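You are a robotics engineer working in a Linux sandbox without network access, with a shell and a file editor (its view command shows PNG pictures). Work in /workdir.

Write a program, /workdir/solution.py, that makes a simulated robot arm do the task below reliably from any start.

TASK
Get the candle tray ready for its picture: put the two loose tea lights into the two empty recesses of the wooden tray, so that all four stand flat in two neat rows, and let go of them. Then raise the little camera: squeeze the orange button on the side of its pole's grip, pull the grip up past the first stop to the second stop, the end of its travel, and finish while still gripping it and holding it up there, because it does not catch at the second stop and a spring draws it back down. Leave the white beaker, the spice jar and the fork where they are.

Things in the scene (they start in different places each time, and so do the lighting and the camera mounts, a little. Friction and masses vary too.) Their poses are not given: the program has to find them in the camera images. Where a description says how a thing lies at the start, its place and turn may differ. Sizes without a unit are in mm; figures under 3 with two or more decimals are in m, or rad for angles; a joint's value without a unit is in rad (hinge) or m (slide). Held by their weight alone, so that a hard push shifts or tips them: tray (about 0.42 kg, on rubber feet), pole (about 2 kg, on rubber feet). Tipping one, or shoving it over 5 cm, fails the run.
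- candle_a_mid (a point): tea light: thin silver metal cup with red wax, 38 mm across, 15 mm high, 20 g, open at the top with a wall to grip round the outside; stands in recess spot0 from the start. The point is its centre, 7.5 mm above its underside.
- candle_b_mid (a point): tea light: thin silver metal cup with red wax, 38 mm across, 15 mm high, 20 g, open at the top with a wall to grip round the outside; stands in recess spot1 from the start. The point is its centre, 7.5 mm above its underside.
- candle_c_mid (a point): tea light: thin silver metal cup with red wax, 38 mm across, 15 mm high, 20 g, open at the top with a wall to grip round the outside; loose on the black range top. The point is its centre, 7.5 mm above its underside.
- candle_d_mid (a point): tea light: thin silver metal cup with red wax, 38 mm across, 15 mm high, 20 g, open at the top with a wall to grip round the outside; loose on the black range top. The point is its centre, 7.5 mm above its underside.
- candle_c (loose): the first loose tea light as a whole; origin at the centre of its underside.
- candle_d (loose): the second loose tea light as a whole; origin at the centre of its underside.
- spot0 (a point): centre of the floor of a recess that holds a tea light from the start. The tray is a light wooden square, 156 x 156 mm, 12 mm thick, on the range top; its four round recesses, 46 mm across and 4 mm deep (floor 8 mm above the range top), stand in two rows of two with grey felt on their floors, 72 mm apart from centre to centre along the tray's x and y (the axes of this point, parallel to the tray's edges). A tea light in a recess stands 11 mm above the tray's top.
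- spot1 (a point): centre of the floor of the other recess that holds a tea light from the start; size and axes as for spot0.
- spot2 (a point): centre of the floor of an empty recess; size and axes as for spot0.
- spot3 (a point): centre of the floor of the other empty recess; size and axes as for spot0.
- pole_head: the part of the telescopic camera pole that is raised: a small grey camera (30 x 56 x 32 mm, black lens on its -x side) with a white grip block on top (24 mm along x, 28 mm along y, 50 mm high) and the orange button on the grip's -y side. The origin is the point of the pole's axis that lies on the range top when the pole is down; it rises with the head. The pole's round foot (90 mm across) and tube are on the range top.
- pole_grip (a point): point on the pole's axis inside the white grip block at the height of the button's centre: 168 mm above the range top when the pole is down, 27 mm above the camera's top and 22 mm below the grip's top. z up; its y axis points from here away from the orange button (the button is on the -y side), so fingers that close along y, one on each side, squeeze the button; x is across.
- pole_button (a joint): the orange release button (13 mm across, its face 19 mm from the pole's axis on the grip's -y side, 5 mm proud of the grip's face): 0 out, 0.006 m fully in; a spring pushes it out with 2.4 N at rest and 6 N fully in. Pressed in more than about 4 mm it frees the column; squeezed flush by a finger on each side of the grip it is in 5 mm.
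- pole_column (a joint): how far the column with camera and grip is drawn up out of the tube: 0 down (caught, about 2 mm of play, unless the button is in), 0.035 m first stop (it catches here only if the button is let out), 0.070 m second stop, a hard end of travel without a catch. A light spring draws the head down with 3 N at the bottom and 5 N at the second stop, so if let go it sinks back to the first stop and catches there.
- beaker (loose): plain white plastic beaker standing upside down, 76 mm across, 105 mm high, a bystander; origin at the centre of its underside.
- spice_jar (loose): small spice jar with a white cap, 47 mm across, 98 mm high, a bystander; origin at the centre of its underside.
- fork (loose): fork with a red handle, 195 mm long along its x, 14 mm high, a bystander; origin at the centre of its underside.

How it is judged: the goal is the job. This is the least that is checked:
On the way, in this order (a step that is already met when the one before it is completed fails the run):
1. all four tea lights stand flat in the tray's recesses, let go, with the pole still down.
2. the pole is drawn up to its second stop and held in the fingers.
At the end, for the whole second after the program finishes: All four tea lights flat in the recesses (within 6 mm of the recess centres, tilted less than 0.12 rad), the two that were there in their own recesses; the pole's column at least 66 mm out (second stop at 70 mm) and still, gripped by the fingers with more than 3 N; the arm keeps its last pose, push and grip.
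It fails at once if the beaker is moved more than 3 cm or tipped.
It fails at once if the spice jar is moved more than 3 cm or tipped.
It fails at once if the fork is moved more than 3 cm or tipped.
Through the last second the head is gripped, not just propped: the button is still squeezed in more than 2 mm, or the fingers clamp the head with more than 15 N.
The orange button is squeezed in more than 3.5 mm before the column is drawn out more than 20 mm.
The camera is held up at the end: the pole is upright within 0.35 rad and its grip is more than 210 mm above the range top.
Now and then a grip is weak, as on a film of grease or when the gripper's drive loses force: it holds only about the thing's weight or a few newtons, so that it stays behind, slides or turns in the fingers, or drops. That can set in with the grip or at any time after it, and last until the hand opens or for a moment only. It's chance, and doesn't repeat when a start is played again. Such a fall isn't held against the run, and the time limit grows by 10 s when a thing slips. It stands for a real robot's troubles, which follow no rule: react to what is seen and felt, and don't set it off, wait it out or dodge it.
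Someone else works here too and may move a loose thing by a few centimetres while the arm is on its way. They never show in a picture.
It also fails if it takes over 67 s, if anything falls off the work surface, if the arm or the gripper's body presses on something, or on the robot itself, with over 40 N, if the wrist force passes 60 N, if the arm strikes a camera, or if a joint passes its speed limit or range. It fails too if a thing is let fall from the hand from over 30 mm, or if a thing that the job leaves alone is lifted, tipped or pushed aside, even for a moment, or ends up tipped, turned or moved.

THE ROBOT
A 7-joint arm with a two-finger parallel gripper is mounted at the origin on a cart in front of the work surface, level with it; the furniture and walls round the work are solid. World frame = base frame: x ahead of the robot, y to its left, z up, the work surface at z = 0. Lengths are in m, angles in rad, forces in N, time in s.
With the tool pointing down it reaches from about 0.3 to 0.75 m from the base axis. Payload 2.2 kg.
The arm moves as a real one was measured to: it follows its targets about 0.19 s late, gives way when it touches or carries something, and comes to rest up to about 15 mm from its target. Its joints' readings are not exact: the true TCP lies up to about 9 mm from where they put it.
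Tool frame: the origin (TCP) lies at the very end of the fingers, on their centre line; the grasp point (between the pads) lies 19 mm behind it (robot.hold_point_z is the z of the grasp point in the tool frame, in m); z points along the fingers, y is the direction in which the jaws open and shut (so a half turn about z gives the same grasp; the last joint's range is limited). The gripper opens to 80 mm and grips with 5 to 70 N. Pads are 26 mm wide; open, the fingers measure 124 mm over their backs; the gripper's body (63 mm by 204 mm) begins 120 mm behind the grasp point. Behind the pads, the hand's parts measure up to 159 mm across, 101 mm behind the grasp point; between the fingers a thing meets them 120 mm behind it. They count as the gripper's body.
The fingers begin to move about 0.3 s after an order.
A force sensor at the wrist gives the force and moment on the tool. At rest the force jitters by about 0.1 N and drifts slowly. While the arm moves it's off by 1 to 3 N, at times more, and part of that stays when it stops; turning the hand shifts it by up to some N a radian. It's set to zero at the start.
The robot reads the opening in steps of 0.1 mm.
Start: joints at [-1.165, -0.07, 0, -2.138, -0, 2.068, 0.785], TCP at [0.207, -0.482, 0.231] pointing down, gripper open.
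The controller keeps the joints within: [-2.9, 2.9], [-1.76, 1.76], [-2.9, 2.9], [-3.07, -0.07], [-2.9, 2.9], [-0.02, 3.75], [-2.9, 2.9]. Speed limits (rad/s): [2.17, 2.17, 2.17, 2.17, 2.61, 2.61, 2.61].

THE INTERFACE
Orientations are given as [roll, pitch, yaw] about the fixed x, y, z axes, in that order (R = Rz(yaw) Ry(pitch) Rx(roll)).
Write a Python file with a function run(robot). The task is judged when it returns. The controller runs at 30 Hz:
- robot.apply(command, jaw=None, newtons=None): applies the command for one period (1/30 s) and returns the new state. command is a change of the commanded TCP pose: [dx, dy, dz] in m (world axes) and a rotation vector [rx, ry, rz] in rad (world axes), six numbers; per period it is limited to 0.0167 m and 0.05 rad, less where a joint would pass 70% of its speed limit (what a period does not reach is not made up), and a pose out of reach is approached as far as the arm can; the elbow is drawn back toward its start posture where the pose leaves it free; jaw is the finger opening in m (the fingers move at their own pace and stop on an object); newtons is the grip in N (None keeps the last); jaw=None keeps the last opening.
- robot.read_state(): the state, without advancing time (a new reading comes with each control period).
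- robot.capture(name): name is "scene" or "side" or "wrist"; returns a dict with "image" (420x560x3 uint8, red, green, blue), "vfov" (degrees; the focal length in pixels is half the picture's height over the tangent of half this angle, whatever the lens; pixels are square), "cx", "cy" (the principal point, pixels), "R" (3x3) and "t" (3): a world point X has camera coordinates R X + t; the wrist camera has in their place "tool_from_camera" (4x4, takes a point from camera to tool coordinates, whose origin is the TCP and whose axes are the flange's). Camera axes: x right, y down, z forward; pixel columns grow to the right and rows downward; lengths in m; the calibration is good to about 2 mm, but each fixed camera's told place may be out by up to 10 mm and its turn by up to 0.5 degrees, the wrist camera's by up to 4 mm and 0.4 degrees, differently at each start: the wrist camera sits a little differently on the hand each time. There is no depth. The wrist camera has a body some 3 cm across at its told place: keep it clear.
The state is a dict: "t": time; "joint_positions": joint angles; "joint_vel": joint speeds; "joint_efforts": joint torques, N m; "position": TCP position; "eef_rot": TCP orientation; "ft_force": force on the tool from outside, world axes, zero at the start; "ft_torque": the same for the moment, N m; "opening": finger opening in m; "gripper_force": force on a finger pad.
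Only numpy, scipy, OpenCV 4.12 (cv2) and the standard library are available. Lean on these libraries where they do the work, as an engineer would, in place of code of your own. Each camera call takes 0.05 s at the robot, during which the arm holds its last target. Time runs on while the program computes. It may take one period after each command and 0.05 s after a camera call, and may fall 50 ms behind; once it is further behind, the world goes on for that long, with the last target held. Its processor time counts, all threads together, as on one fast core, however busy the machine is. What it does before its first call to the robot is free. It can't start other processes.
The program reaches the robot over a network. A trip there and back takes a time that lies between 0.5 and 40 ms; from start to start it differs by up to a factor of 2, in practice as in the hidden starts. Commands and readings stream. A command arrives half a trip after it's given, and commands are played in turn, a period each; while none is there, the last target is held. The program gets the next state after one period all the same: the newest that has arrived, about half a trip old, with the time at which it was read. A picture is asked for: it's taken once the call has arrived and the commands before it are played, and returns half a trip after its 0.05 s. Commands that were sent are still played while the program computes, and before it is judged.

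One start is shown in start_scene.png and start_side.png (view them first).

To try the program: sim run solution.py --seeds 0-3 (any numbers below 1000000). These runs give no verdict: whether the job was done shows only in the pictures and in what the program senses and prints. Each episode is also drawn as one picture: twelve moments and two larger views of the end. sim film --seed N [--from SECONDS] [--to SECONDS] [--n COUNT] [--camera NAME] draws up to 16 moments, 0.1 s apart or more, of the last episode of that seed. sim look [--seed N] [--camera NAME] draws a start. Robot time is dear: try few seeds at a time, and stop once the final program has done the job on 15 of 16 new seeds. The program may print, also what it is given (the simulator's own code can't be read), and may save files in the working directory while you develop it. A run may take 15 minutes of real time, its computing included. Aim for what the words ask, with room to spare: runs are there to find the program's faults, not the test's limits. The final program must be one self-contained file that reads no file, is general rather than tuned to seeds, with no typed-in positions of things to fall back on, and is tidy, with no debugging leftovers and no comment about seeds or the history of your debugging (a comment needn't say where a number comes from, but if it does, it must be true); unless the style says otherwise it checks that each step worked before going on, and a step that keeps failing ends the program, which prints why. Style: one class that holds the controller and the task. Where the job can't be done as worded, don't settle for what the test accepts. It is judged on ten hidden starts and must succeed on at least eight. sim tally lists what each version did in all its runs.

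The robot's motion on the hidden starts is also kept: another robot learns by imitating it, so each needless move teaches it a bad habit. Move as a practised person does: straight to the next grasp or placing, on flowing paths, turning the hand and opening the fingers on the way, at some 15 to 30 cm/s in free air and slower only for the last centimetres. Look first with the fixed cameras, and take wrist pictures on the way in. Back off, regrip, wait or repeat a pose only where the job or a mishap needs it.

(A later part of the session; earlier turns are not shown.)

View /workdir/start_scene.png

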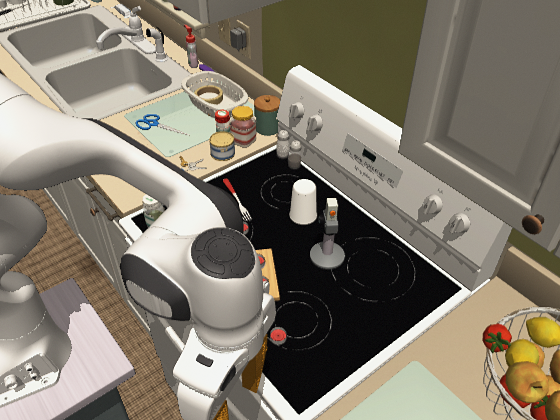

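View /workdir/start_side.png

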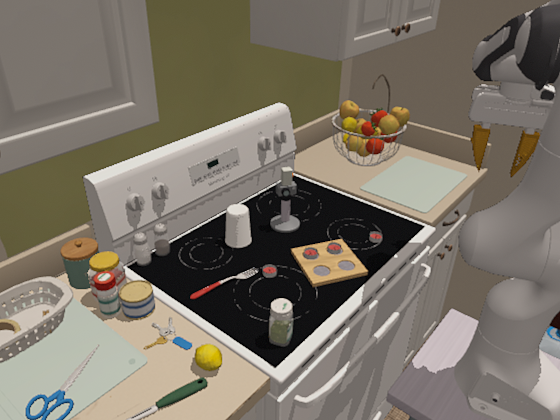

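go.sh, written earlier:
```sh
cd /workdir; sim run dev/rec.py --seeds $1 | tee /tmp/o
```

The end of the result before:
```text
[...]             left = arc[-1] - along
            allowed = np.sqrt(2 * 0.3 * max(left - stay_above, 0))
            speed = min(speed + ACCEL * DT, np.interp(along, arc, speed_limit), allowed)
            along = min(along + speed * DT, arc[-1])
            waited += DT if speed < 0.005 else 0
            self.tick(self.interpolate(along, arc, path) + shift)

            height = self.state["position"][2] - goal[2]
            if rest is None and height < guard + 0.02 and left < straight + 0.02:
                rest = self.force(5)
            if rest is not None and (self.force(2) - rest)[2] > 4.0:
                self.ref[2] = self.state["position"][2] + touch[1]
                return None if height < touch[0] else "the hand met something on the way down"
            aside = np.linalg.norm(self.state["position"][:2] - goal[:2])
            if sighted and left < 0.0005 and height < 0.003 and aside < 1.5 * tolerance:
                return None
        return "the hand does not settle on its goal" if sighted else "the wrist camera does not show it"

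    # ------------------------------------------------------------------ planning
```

```bash
cd /workdir && cat > dev/ends.py <<'E'
import sys,re,cv2,numpy as np
fs=re.findall(r'seed (\d+) drawn, picture: (\S+)',open(sys.argv[1]).read());rows=[]
for s,f in fs:
    im=cv2.imread(f);a=im[675:].copy();b=cv2.resize(np.vstack([im[:225,:300],im[450:675,900:]]),(300,450));r=np.hstack([b,a]);cv2.putText(r,'seed '+s,(310,60),0,1,(0,255,255),2);rows.append(r)
cv2.imwrite('pics/w.png',np.vstack(rows))
E
sim run solution.py --seeds 100-103 | tee /tmp/f; python3 dev/ends.py /tmp/f
```

View /workdir/pics/w.png

```text
seed 100: ran (23.05 s, 0.3 s of it while the program computed)
  peaks (forces smoothed over 0.04 s; joint_speed as a share of its limit): {'wrist_N': 10.8, 'joint_speed': 0.64}
  printed:
    Done: four tea lights in the tray, camera held at the second stop.
seed 101: ran (23.57 s, 0.24 s of it while the program computed)
  peaks (forces smoothed over 0.04 s; joint_speed as a share of its limit): {'wrist_N': 11.63, 'joint_speed': 0.6}
  printed:
    Done: four tea lights in the tray, camera held at the second stop.
seed 102: ran (22.74 s, 0.26 s of it while the program computed)
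  peaks (forces smoothed over 0.04 s; joint_speed as a share of its limit): {'wrist_N': 12.14, 'joint_speed': 0.48}; upsets: ['candle_c was moved 26 mm at 2.7 s']
  printed:
    Done: four tea lights in the tray, camera held at the second stop.
seed 103: ran (22.43 s, 0.27 s of it while the program computed)
  peaks (forces smoothed over 0.04 s; joint_speed as a share of its limit): {'wrist_N': 12.02, 'joint_speed': 0.63}; upsets: ['candle_c was moved 18 mm at 6.4 s']
  printed:
    Trying again: the tea light is not flat in its recess
    Done: four tea lights in the tray, camera held at the second stop.
seed 100 drawn, picture: /workdir/pics/film_66_100.png
seed 101 drawn, picture: /workdir/pics/film_66_101.png
seed 102 drawn, picture: /workdir/pics/film_66_102.png
seed 103 drawn, picture: /workdir/pics/film_66_103.png
4 run
```

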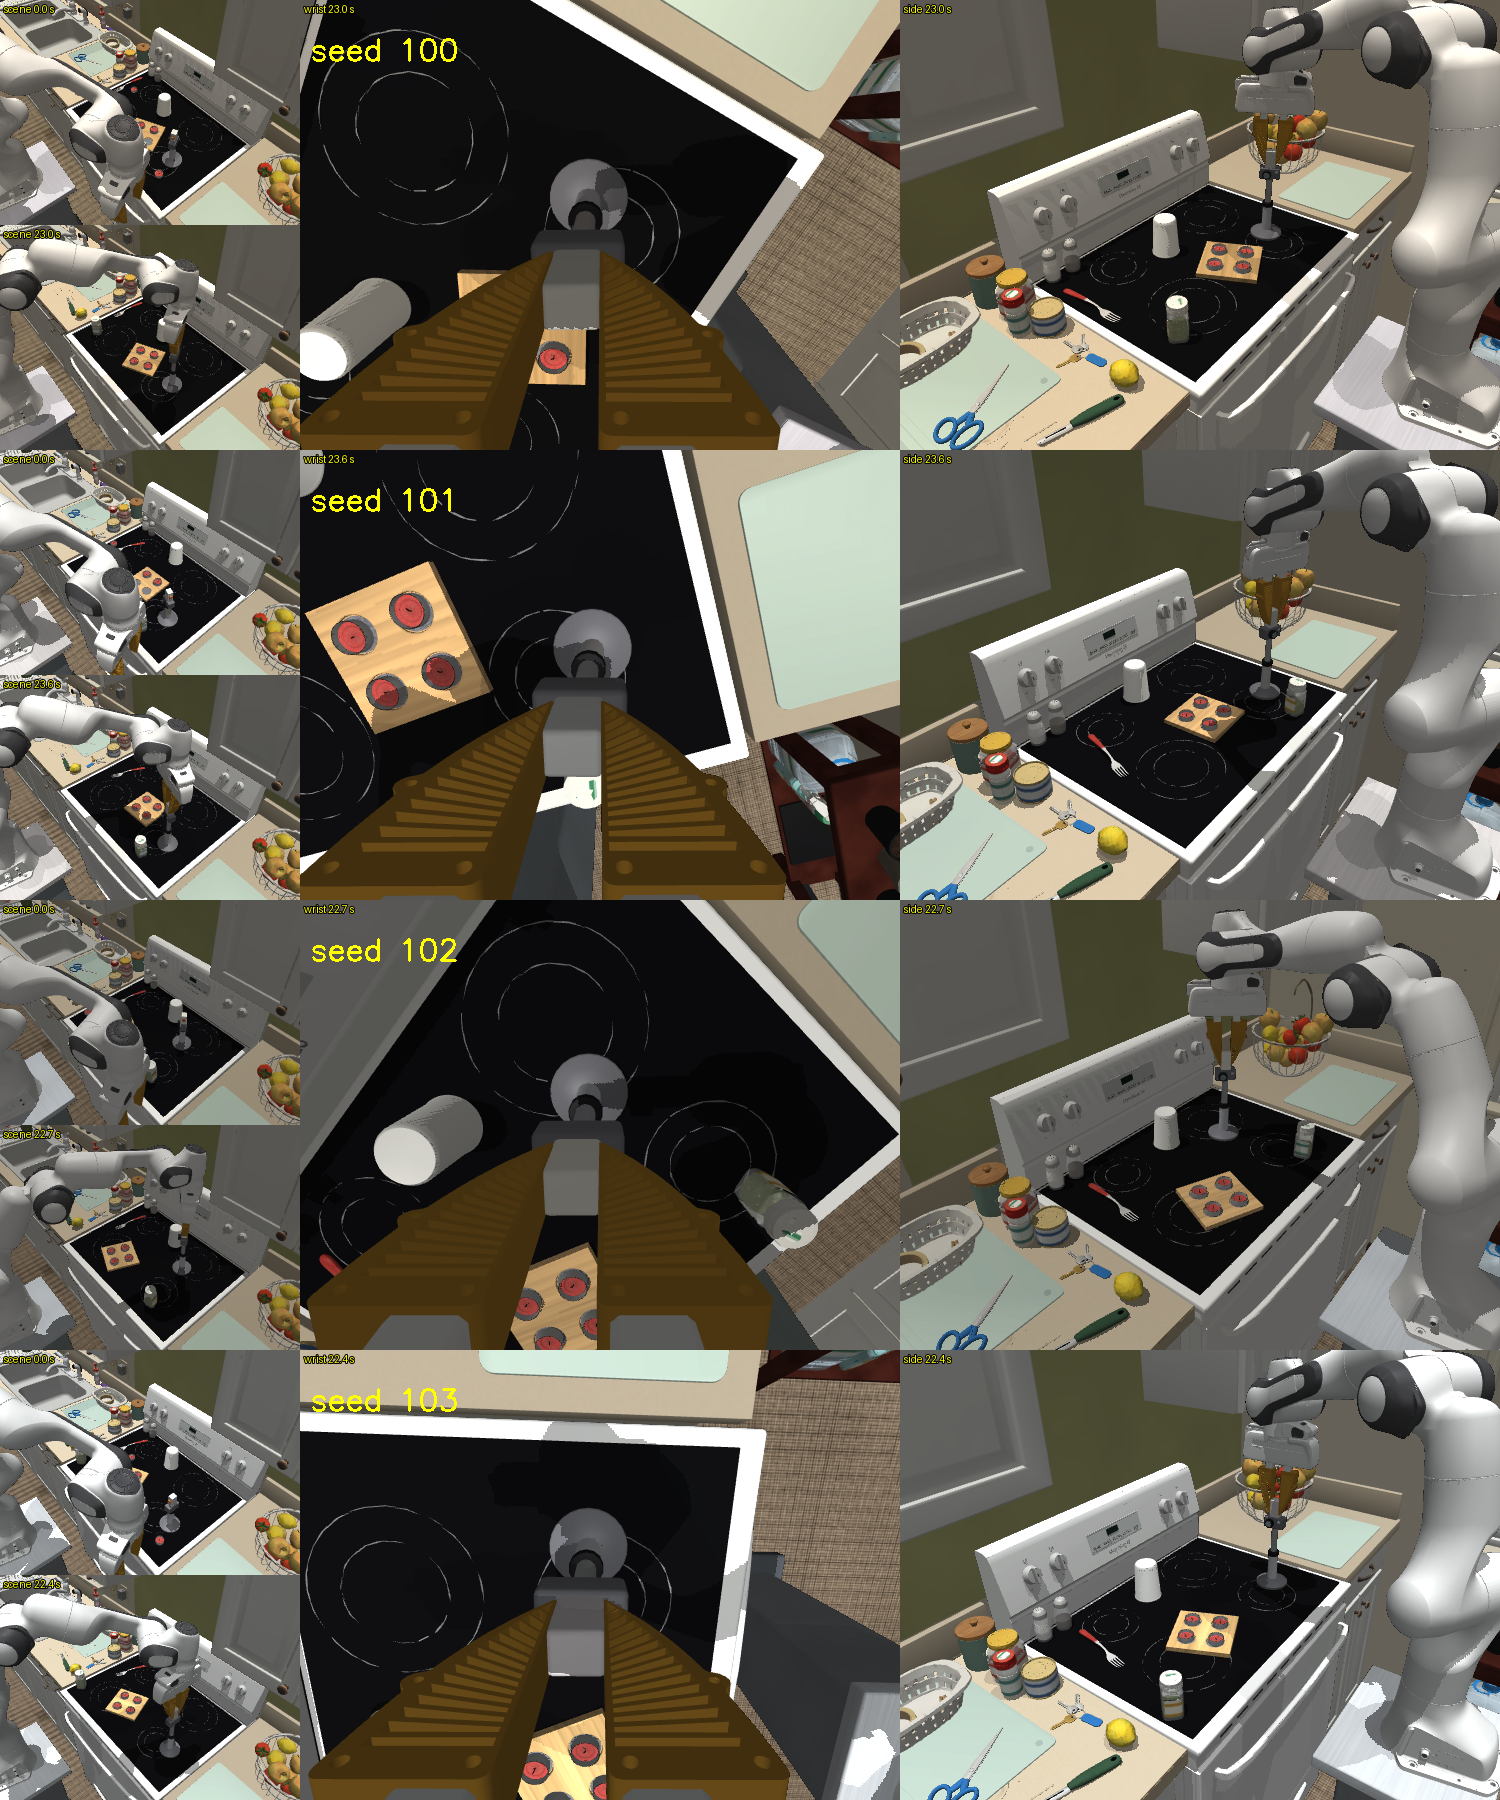

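```bash
cd /workdir && sh dev/go.sh 103; python3 dev/stat.py 2>/dev/null; k=$(grep -o 'key \w*' /tmp/o | cut -c5-); python3 dev/show.py $k | grep -v "track_pole.*False\|fit_wax" | head -70; PYTHONPATH=$PYTHONPATH:dev python3 dev/rel.py
```

View /workdir/pics/w.png

```text
seed 103: ran (22.45 s, 0.32 s of it while the program computed)
  peaks (forces smoothed over 0.04 s; joint_speed as a share of its limit): {'wrist_N': 12.08, 'joint_speed': 0.63}; upsets: ['candle_c was moved 18 mm at 6.5 s']
  printed:
    Trying again: the tea light is not flat in its recess
    Done: four tea lights in the tray, camera held at the second stop.
    hold -0.0189 lean 0.0 key f5eeee6c t 21.125
seed 103 drawn, picture: /workdir/pics/film_67_103.png
1 run
== seed 103 f5eeee6c T 21.1
 pick   3.7s len 0.37 top 0.23 yaw  -67>-142>-142 seen -+++   stall 0.10 lift-dev  0.0 miss [ 0.5 -0.6  0.4] bias r 0.8 t-1.0 z 0.3 Fz  0.9 z [3.7 3.3] wax [] drift 2 
 place  3.5s len 0.54 top 0.07 yaw -142>-102>-102 seen -+++   stall 0.10 lift-dev  0.5 miss [0.9 0.7 0.2] bias r 0.5 t-1.3 z 0.8 Fz  0.6 z [6.6 4.9] wax [2.4 3.4] drift 3 
 pick   2.7s len 0.32 top 0.12 yaw -102> -97> -97 seen -+++   stall 0.10 lift-dev  1.2 miss [ 0.4  1.  -0.1] bias r 1.3 t-0.8 z 0.5 Fz  1.5 z [4.2 3.8] wax [] drift 3 
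 place  2.6s len 0.27 top 0.07 yaw  -97>-102>-102 seen ++++   stall 0.10 lift-dev  0.9 miss [0.6 0.1 0.2] bias r 1.7 t 0.6 z 0.8 Fz  2.7 z [3.5 3. ] wax [-0.4  3.8] drift 3 
      seated off 0.9 mm
 pole   3.2s len 0.48 top 0.25 yaw -102> -90> -90 seen -+++   stall 0.03 lift-dev  0.7 miss [-0.3 -0.6  0.1] bias r 0.9 t 1.8 z 0.7 Fz  1.5 z [3.5 4.1] wax [] drift 1 
      pull 2.8s width 26.3 rise 70.4 slide 9.0 end 11.6 max 14.0 Fxy [-2.4  1.1] [ 1.2 -0.6] depth [] 
 0.00- 0.00 pic 2 survey        [ 206.9 -481.5  229.8] None 
 0.00- 0.00 pic 2 plan_path     [ 206.9 -481.5  229.8] len 0.37 top 0.23 end [ 428.4 -367.7    3.5 -141.8] 
 1.73- 1.73 pic 3 track_tray    [ 353.8 -402.9  162.3] False 
 1.73- 1.73 pic 3 track_candle  [ 353.8 -402.9  162.3] False 
 2.27- 2.27 pic 4 track_tray    [ 417.9 -370.8   97.6] False 
 2.27- 2.27 pic 4 track_candle  [ 417.9 -370.8   97.6] True [ 435.5 -387.1    3.8    0. ]
 2.55- 2.55 pic 6 track_tray    [ 425.9 -365.9   65.5] False 
 2.55- 2.55 pic 6 track_candle  [ 425.9 -365.9   65.5] True [ 436.5 -386.1    3.7    0. ]
 3.02- 3.02 pic 7 track_tray    [ 434.8 -381.6   35.8] False 
 3.02- 3.02 pic 7 track_candle  [ 434.8 -381.6   35.8] True [ 436.5 -384.9    3.3    0. ]
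 0.00- 3.69 pic 7 approach      [ 436.6 -383.7    9.4] None 
 3.69- 4.33 pic 7 close_hand    [ 435.8 -384.5    6.3] 35.166999999999994 
 0.00- 4.33 pic 7 pick          [ 435.8 -384.5    6.3] None 
 4.33- 4.33 pic 7 plan_path     [ 435.8 -384.5    6.3] len 0.54 top 0.07 end [ 493.6  -19.    13.2 -101.8] 
 6.07- 6.07 pic 8 held_candle   [ 372.7 -115.3   72.4] [-0.8  0.2  3. ] 
 6.07- 6.07 pic 8 track_tray    [ 372.7 -115.3   72.4] False 
 6.42- 6.42 pic 9 held_candle   [429.  -65.9  67.9] [-0.7  0.2  3. ] 
 6.42- 6.42 pic 9 track_tray    [429.  -65.9  67.9] True [540.5 -30.9   7.   24. ]
 6.69- 6.69 pic10 held_candle   [462.4 -39.7  61.3] [-0.6  0.1  3. ] 
 6.69- 6.69 pic10 track_tray    [462.4 -39.7  61.3] True [541.5 -29.3   6.6  24. ]
 7.21- 7.21 pic11 held_candle   [492.5 -12.3  48.8] [-0.9  0.1  3. ] 
 7.21- 7.21 pic11 track_tray    [492.5 -12.3  48.8] True [542.1 -28.3   4.9  24. ]
 4.33- 7.88 pic11 approach      [493.3 -10.9  20.7] None 
 7.88- 8.38 pic11 open_hand     [493.8 -12.   17.9] None 
 8.45- 8.45 pic12 track_tray    [493.8 -12.   17.9] True [541.8 -26.8   5.5  23.7]
 8.45- 8.45 pic12 track_candle  [493.8 -12.   17.9] True [493.3 -12.1  13.5   0. ]
 4.33- 8.45 pic12 place         [493.8 -12.   17.9] the tea light is not flat in its recess 
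 8.53- 8.53 pic13 track_tray    [493.8 -11.9  17.8] True [542.1 -27.1   5.   23.9]
 8.53- 8.53 pic13 track_candle  [493.8 -11.9  17.8] True [493.4 -11.9  13.    0. ]
 8.45- 8.53 pic14 search_for_candles [493.8 -11.9  17.8] None 
 8.53- 8.53 pic14 plan_path     [493.8 -11.9  17.8] len 0.32 top 0.12 end [648.6  62.1   8.5 -96.8] 
 9.27- 9.27 pic15 track_candle  [521.2  -1.8  84.4] False 
 9.88- 9.88 pic16 track_candle  [636.2  55.8 113.7] True [651.6  61.5   5.    0. ]
10.22-10.22 pic17 track_candle  [648.3  60.6  66.9] True [652.9  63.5   4.2   0. ]
10.60-10.60 pic18 track_candle  [650.8  62.2  37.9] True [652.6  64.    3.8   0. ]
 8.53-11.27 pic18 approach      [651.8  63.2  10. ] None 
11.27-11.90 pic18 close_hand    [652.2  63.3   7.4] 35.166999999999994 
 8.53-11.90 pic18 pick          [652.2  63.3   7.4] None 
11.90-11.90 pic18 plan_path     [652.2  63.3   7.4] len 0.27 top 0.07 end [ 523.8  -74.6   18.2 -101.8] 
12.61-12.61 pic19 held_candle   [640.6  47.5  60.3] [-1.2  0.   3.6] 
12.61-12.61 pic19 track_tray    [640.6  47.5  60.3] True [541.2 -25.4   0.9  23.7]
13.03-13.03 pic20 held_candle   [574.6 -20.3  70.4] [-1.3  0.   3.6] 
13.03-13.03 pic20 track_tray    [574.6 -20.3  70.4] True [543.6 -26.2   3.9  23.7]
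13.30-13.30 pic21 held_candle   [545.9 -50.9  70.4] [-1.3 -0.1  3.6] 
13.30-13.30 pic21 track_tray    [545.9 -50.9  70.4] True [543.2 -27.6   3.5  23.7]
13.84-13.84 pic22 held_candle   [524.1 -76.6  44.9] [-1.3  0.   3.6] 
13.84-13.84 pic22 track_tray    [524.1 -76.6  44.9] True [542.8 -28.    3.   23.9]
11.90-14.47 pic22 approach      [524.3 -76.8  18.9] None 
14.47-14.97 pic22 open_hand     [523.6 -76.8  16. ] None 
15.05-15.05 pic23 track_tray    [523.6 -76.8  16. ] True [542.4 -27.5   4.2  24.1]
15.05-15.05 pic23 track_candle  [523.6 -76.8  16. ] True [523.8 -75.9  12.2   0. ]
11.90-15.05 pic23 place         [523.6 -76.8  16. ] None 
15.05-15.05 pic23 plan_path     [523.6 -76.8  16. ] len 0.48 top 0.25 end [ 524.5 -346.9  158.   -90. ] 
16.77-16.77 pic25 track_pole    [ 527.2 -279.6  240.9] True [ 522.2 -349.4    0.2  270.2]
17.38-17.38 pic26 track_pole    [ 522.2 -351.5  202.5] True [ 522.9 -349.9    3.5  269.9]
17.56-17.56 pic27 track_pole    [ 521.7 -351.8  183.8] True [ 523.  -350.4    4.1  270.4]
15.05-18.29 pic27 approach      [ 522.9 -350.6  157.8] None 
15.05-18.29 pic27 reach_pole    [ 522.9 -350.6  157.8] None 
18.29-19.09 pic27 close_hand    [ 523.  -350.1  154.6] 26.271 
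18.29-21.12 pic27 pull_pole     [ 522.5 -350.3  225.1] None
```

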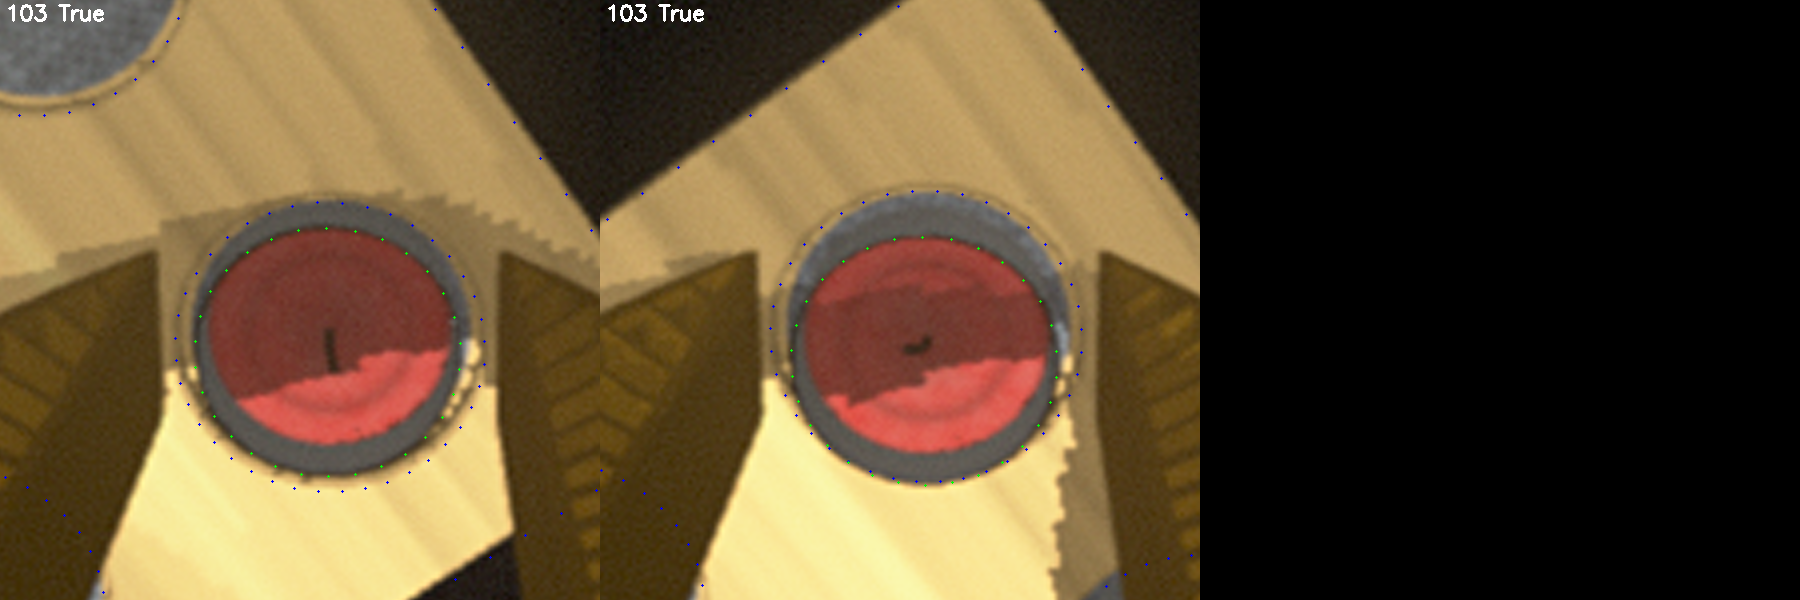

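```bash
cd /workdir && sim run solution.py --seeds 104-107 | tee /tmp/f; python3 dev/ends.py /tmp/f
```

View /workdir/pics/w.png

```text
seed 104: ran (23.59 s, 0.27 s of it while the program computed)
  peaks (forces smoothed over 0.04 s; joint_speed as a share of its limit): {'wrist_N': 12.05, 'joint_speed': 0.41}
  printed:
    Done: four tea lights in the tray, camera held at the second stop.
seed 105: ran (22.92 s, 0.29 s of it while the program computed)
  peaks (forces smoothed over 0.04 s; joint_speed as a share of its limit): {'wrist_N': 10.51, 'joint_speed': 0.5}; upsets: ['candle_c was moved 29 mm at 1.7 s']
  printed:
    Done: four tea lights in the tray, camera held at the second stop.
seed 106: ran (21.71 s, 0.19 s of it while the program computed)
  peaks (forces smoothed over 0.04 s; joint_speed as a share of its limit): {'wrist_N': 12.05, 'joint_speed': 0.37}
  printed:
    Done: four tea lights in the tray, camera held at the second stop.
seed 107: ran (22.53 s, 0.2 s of it while the program computed)
  peaks (forces smoothed over 0.04 s; joint_speed as a share of its limit): {'wrist_N': 11.9, 'joint_speed': 0.65}
  printed:
    Done: four tea lights in the tray, camera held at the second stop.
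seed 104 drawn, picture: /workdir/pics/film_71_104.png
seed 105 drawn, picture: /workdir/pics/film_71_105.png
seed 106 drawn, picture: /workdir/pics/film_71_106.png
seed 107 drawn, picture: /workdir/pics/film_71_107.png
4 run
```

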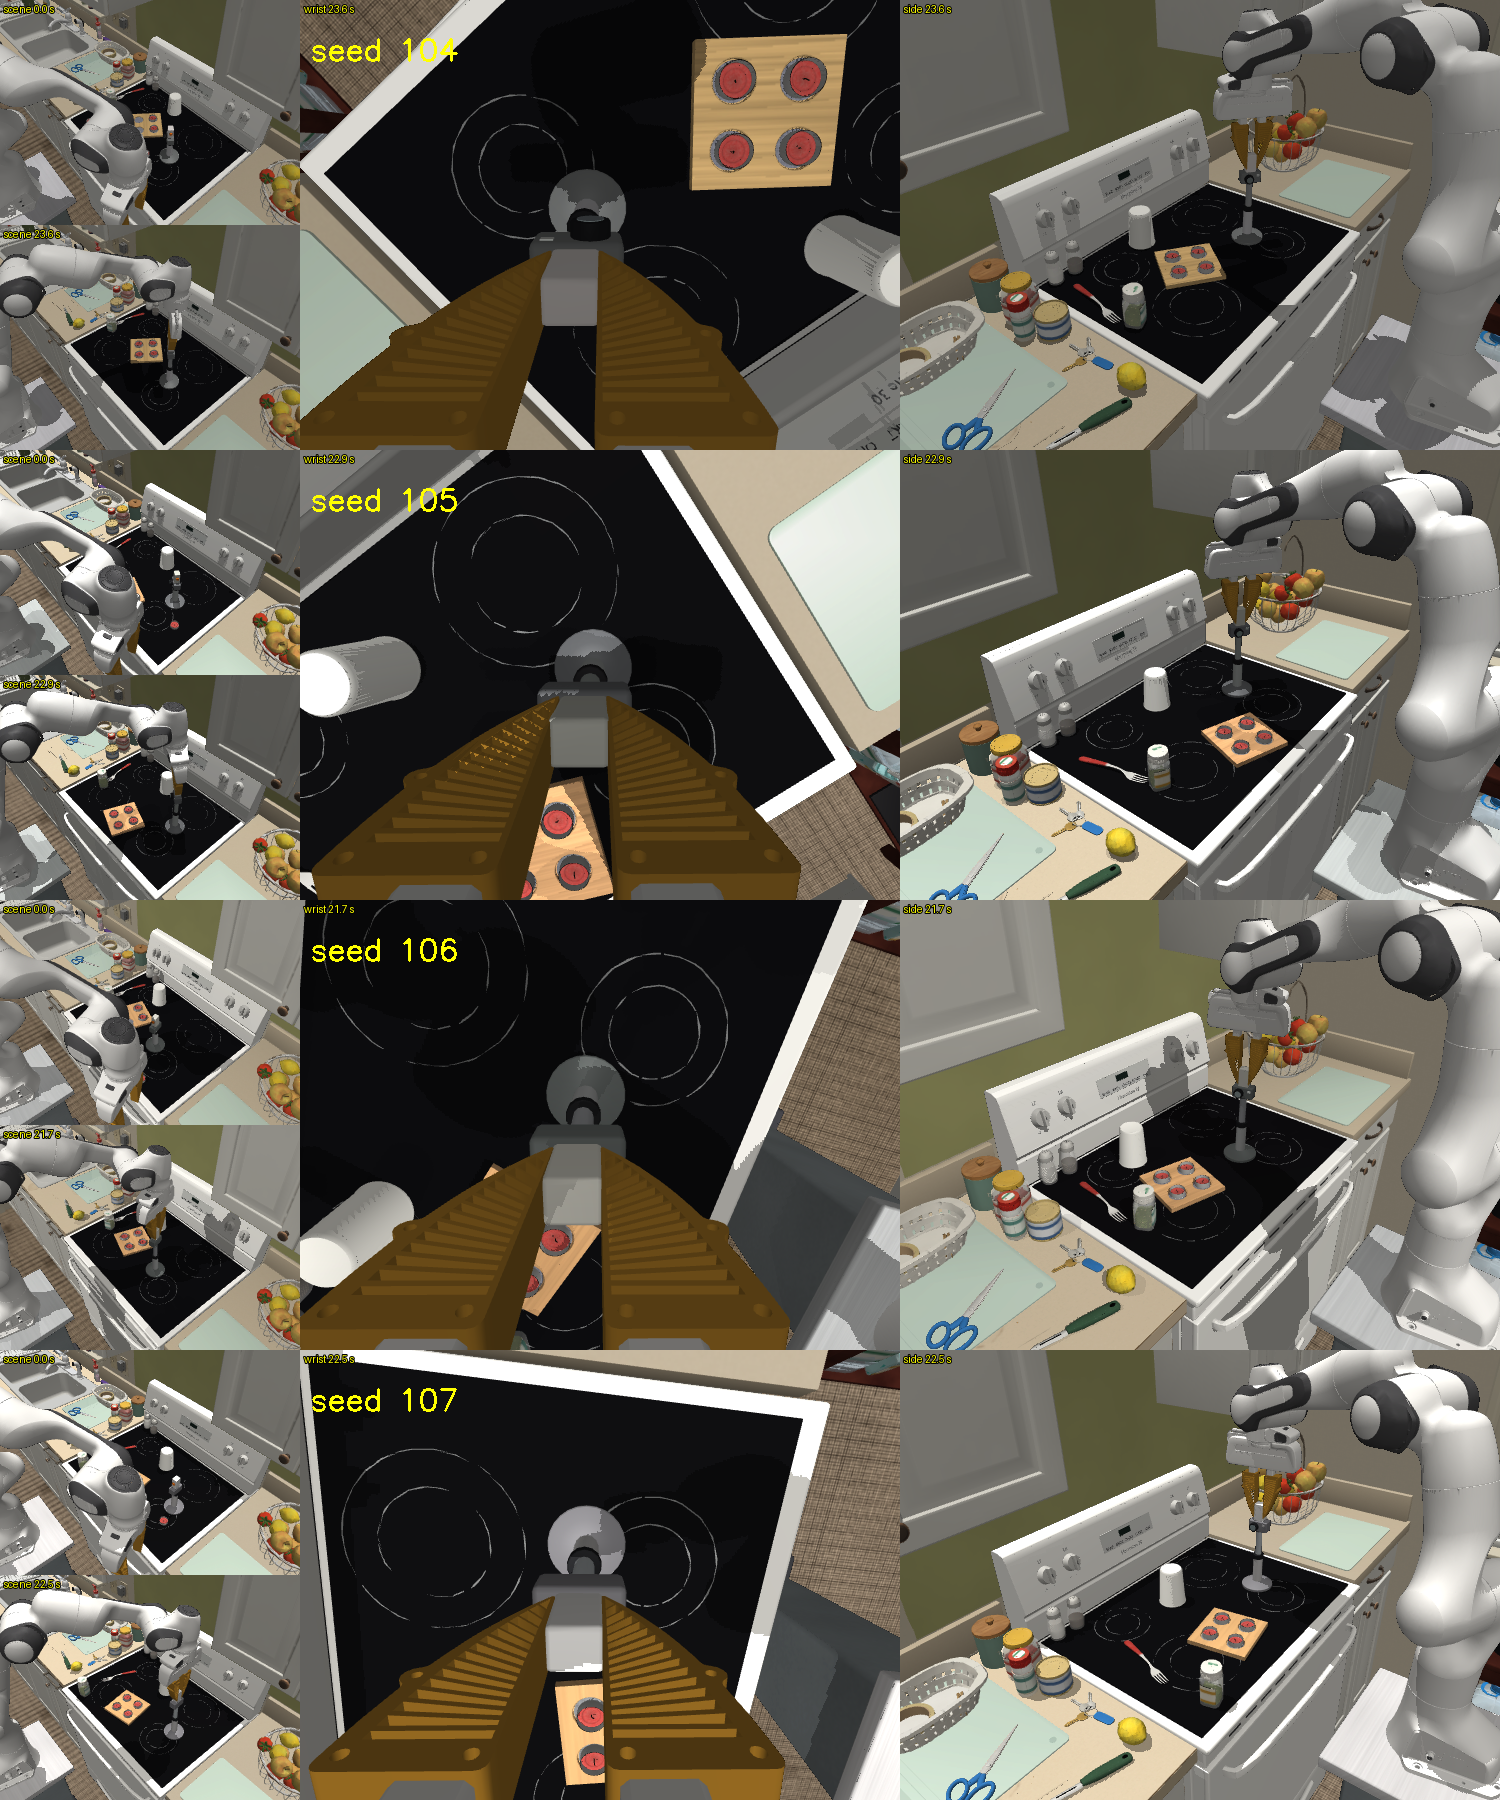

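```bash
cd /workdir && sim run solution.py --seeds 108-111 | tee /tmp/f; python3 dev/ends.py /tmp/f
```

View /workdir/pics/w.png

```text
seed 108: ran (22.51 s, 0.32 s of it while the program computed)
  peaks (forces smoothed over 0.04 s; joint_speed as a share of its limit): {'wrist_N': 11.02, 'joint_speed': 0.39}; upsets: ['candle_c was moved 27 mm at 8.5 s']
  printed:
    Done: four tea lights in the tray, camera held at the second stop.
seed 109: ran (23.86 s, 0.28 s of it while the program computed)
  peaks (forces smoothed over 0.04 s; joint_speed as a share of its limit): {'wrist_N': 12.47, 'joint_speed': 0.51}
  printed:
    Done: four tea lights in the tray, camera held at the second stop.
seed 110: ran (22.71 s, 0.3 s of it while the program computed)
  peaks (forces smoothed over 0.04 s; joint_speed as a share of its limit): {'wrist_N': 10.8, 'joint_speed': 0.34}
  printed:
    Done: four tea lights in the tray, camera held at the second stop.
seed 111: ran (22.66 s, 0.28 s of it while the program computed)
  peaks (forces smoothed over 0.04 s; joint_speed as a share of its limit): {'wrist_N': 12.41, 'joint_speed': 0.5}
  printed:
    Done: four tea lights in the tray, camera held at the second stop.
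seed 108 drawn, picture: /workdir/pics/film_75_108.png
seed 109 drawn, picture: /workdir/pics/film_75_109.png
seed 110 drawn, picture: /workdir/pics/film_75_110.png
seed 111 drawn, picture: /workdir/pics/film_75_111.png
4 run
```

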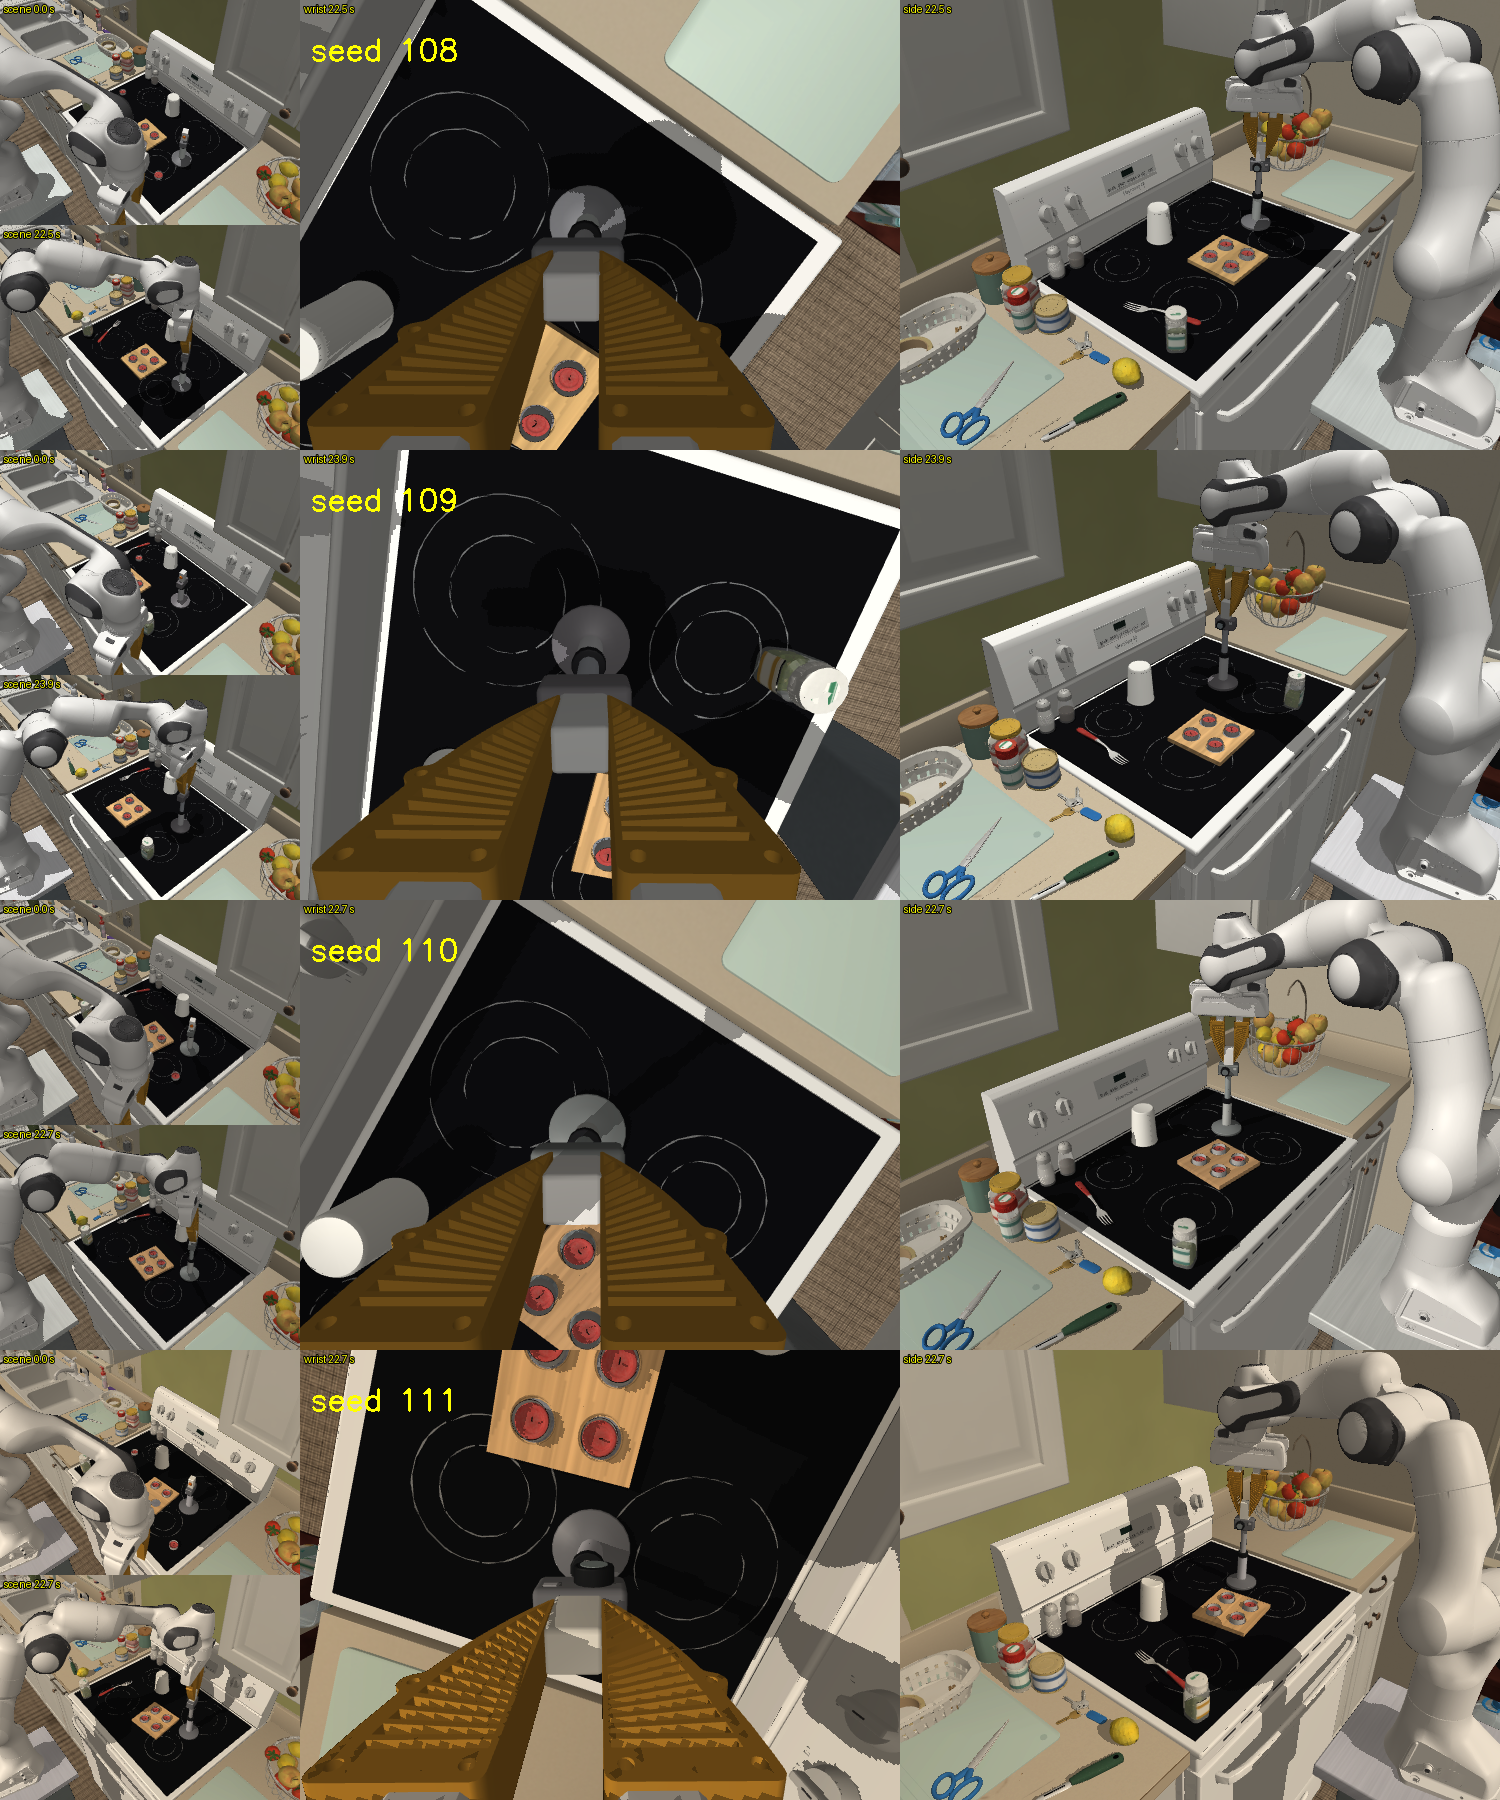

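```bash
cd /workdir && sim run solution.py --seeds 112-115 | tee /tmp/f; python3 dev/ends.py /tmp/f
```

```text
seed 112: ran (21.96 s, 0.25 s of it while the program computed)
  peaks (forces smoothed over 0.04 s; joint_speed as a share of its limit): {'wrist_N': 11.99, 'joint_speed': 0.44}
  printed:
    Done: four tea lights in the tray, camera held at the second stop.
seed 113: ran (23.37 s, 0.25 s of it while the program computed)
  peaks (forces smoothed over 0.04 s; joint_speed as a share of its limit): {'wrist_N': 11.52, 'joint_speed': 0.54}
  printed:
    Done: four tea lights in the tray, camera held at the second stop.
seed 114: ran (27.07 s, 0.18 s of it while the program computed)
  peaks (forces smoothed over 0.04 s; joint_speed as a share of its limit): {'wrist_N': 11.28, 'joint_speed': 0.43}
  printed:
    Trying again: the tea light slipped out of the fingers
    Done: four tea lights in the tray, camera held at the second stop.
seed 115: ran (23.26 s, 0.19 s of it while the program computed)
  peaks (forces smoothed over 0.04 s; joint_speed as a share of its limit): {'wrist_N': 12.47, 'joint_speed': 0.67}
  printed:
    Done: four tea lights in the tray, camera held at the second stop.
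seed 112 drawn, picture: /workdir/pics/film_79_112.png
seed 113 drawn, picture: /workdir/pics/film_79_113.png
seed 114 drawn, picture: /workdir/pics/film_79_114.png
seed 115 drawn, picture: /workdir/pics/film_79_115.png
4 run
```

View /workdir/pics/w.png

View /workdir/pics/film_79_114.png

```bash
cd /workdir && sim tally | tail -40; wc -l solution.py
```

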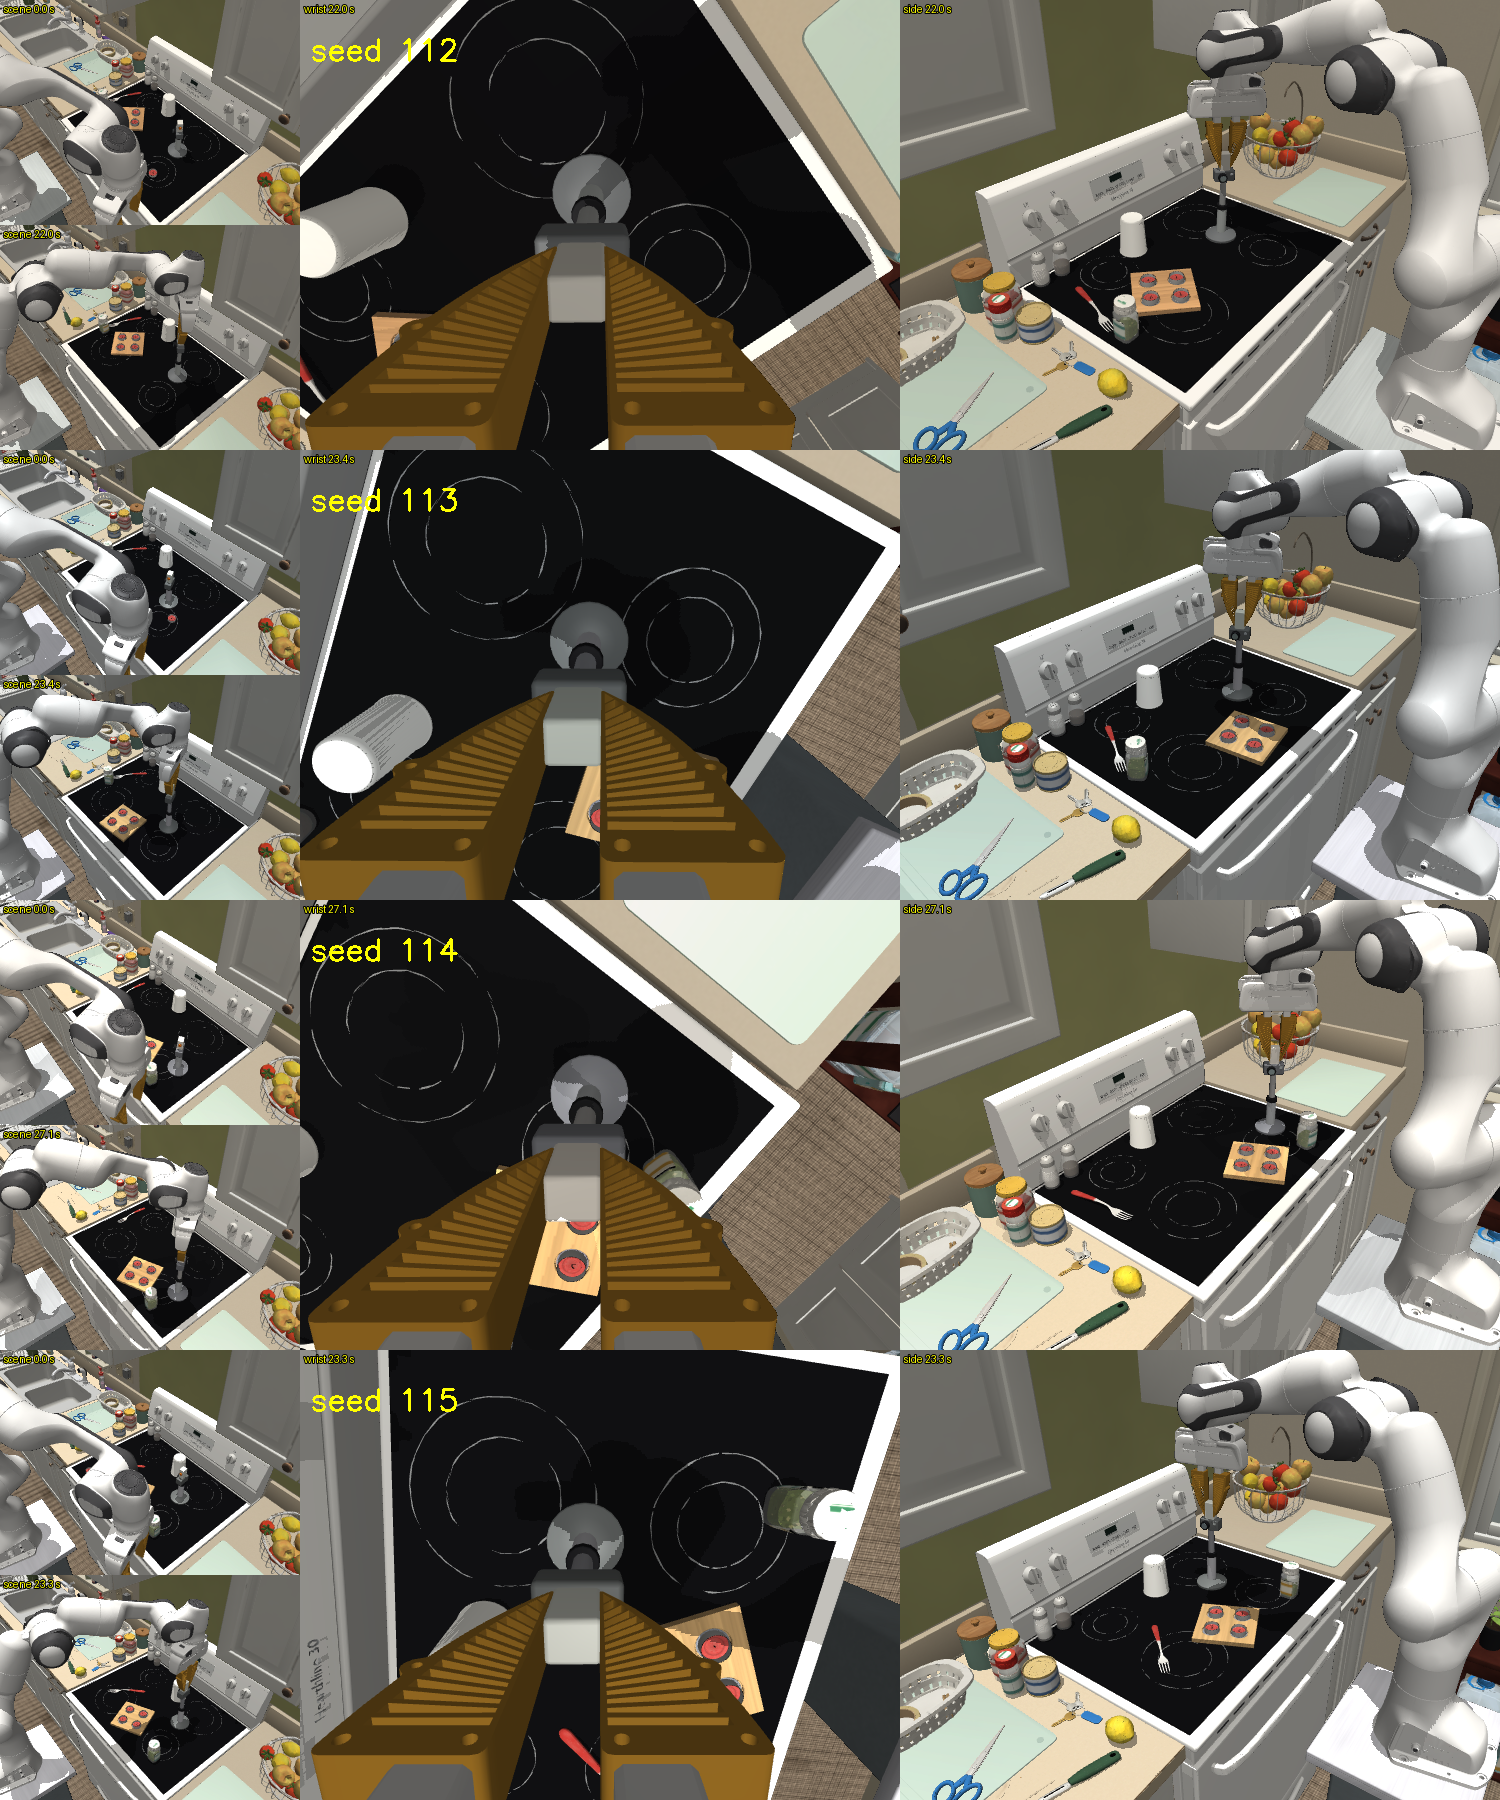

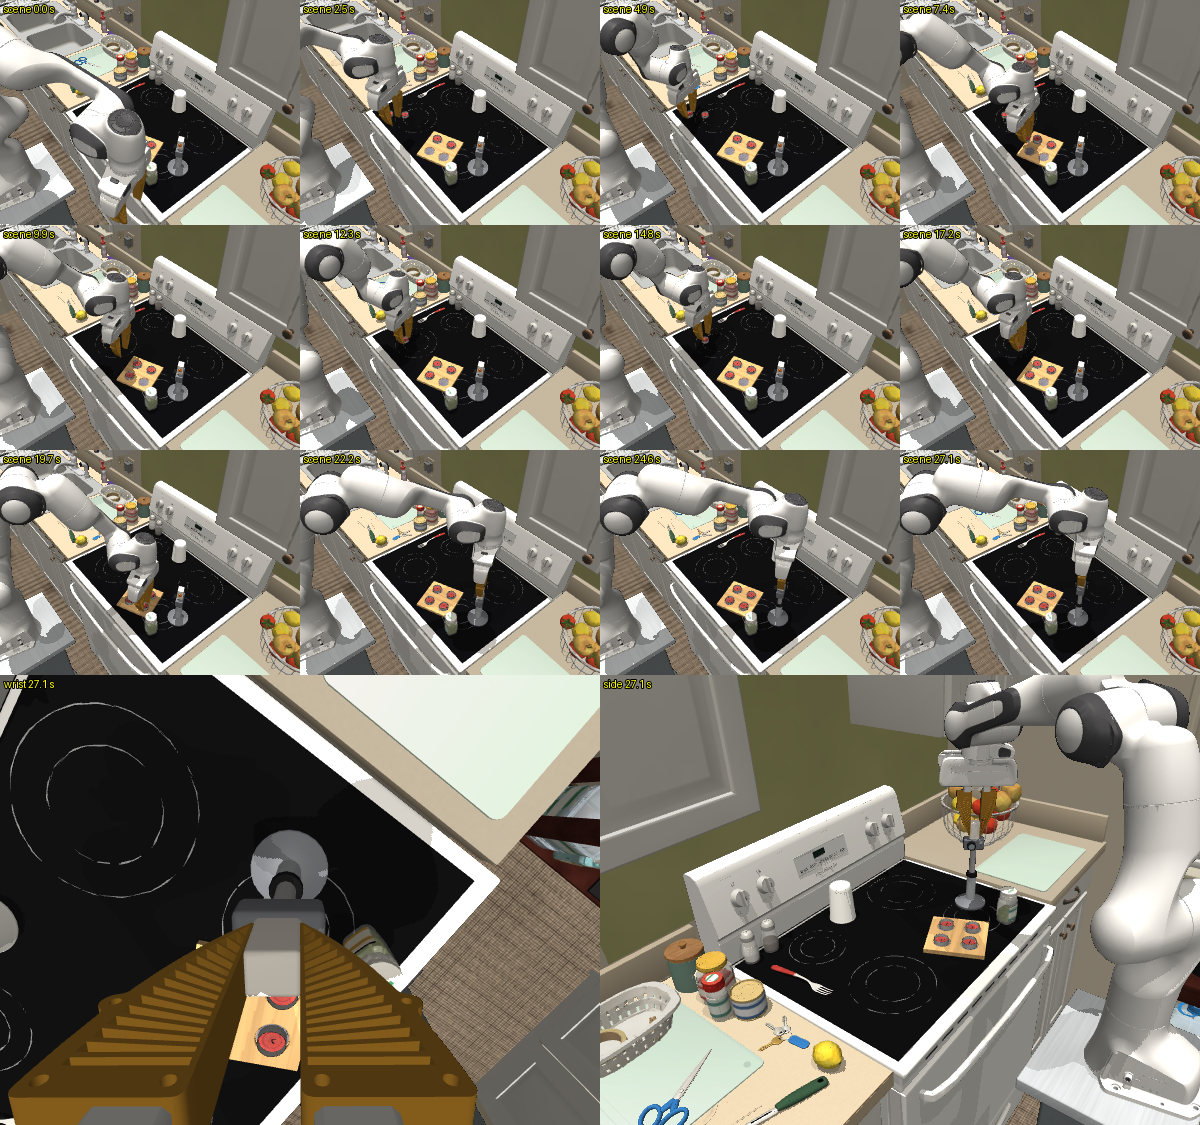

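```text
version 1, dev/probe0.py: 12 runs, on seeds 0-11; peak wrist force 0 N, highest fall 0 mm, largest shift of a thing to be left alone 0 mm
version 2, dev/probe1.py: 1 runs, on seeds 1; peak wrist force 1 N, highest fall 0 mm, largest shift of a thing to be left alone 0 mm
version 3, dev/rec.py: 2 runs, on seeds 1; peak wrist force 11 N, highest fall 1 mm, largest shift of a thing to be left alone 0 mm
version 4, dev/rec.py: 12 runs, on seeds 0-5,15,29,35; peak wrist force 13 N, highest fall 1 mm, largest shift of a thing to be left alone 0 mm
version 5, dev/probe0.py: 24 runs, on seeds 12-35; peak wrist force 0 N, highest fall 0 mm, largest shift of a thing to be left alone 0 mm
version 6, dev/rec.py: 1 runs, on seeds 40; peak wrist force 11 N, highest fall 46 mm, largest shift of a thing to be left alone 0 mm
version 7, dev/rec.py: 2 runs, on seeds 41-42; peak wrist force 12 N, highest fall 39 mm, largest shift of a thing to be left alone 0 mm
version 8, dev/rec.py: 5 runs, on seeds 43-47; peak wrist force 12 N, highest fall 2 mm, largest shift of a thing to be left alone 0 mm
version 9, dev/rec.py: 4 runs, on seeds 45-47,103; peak wrist force 12 N, highest fall 1 mm, largest shift of a thing to be left alone 0 mm
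version 10, solution.py as it stands: 16 runs, on seeds 100-115; peak wrist force 12 N, highest fall 1 mm, largest shift of a thing to be left alone 0 mm
1090 solution.py
```

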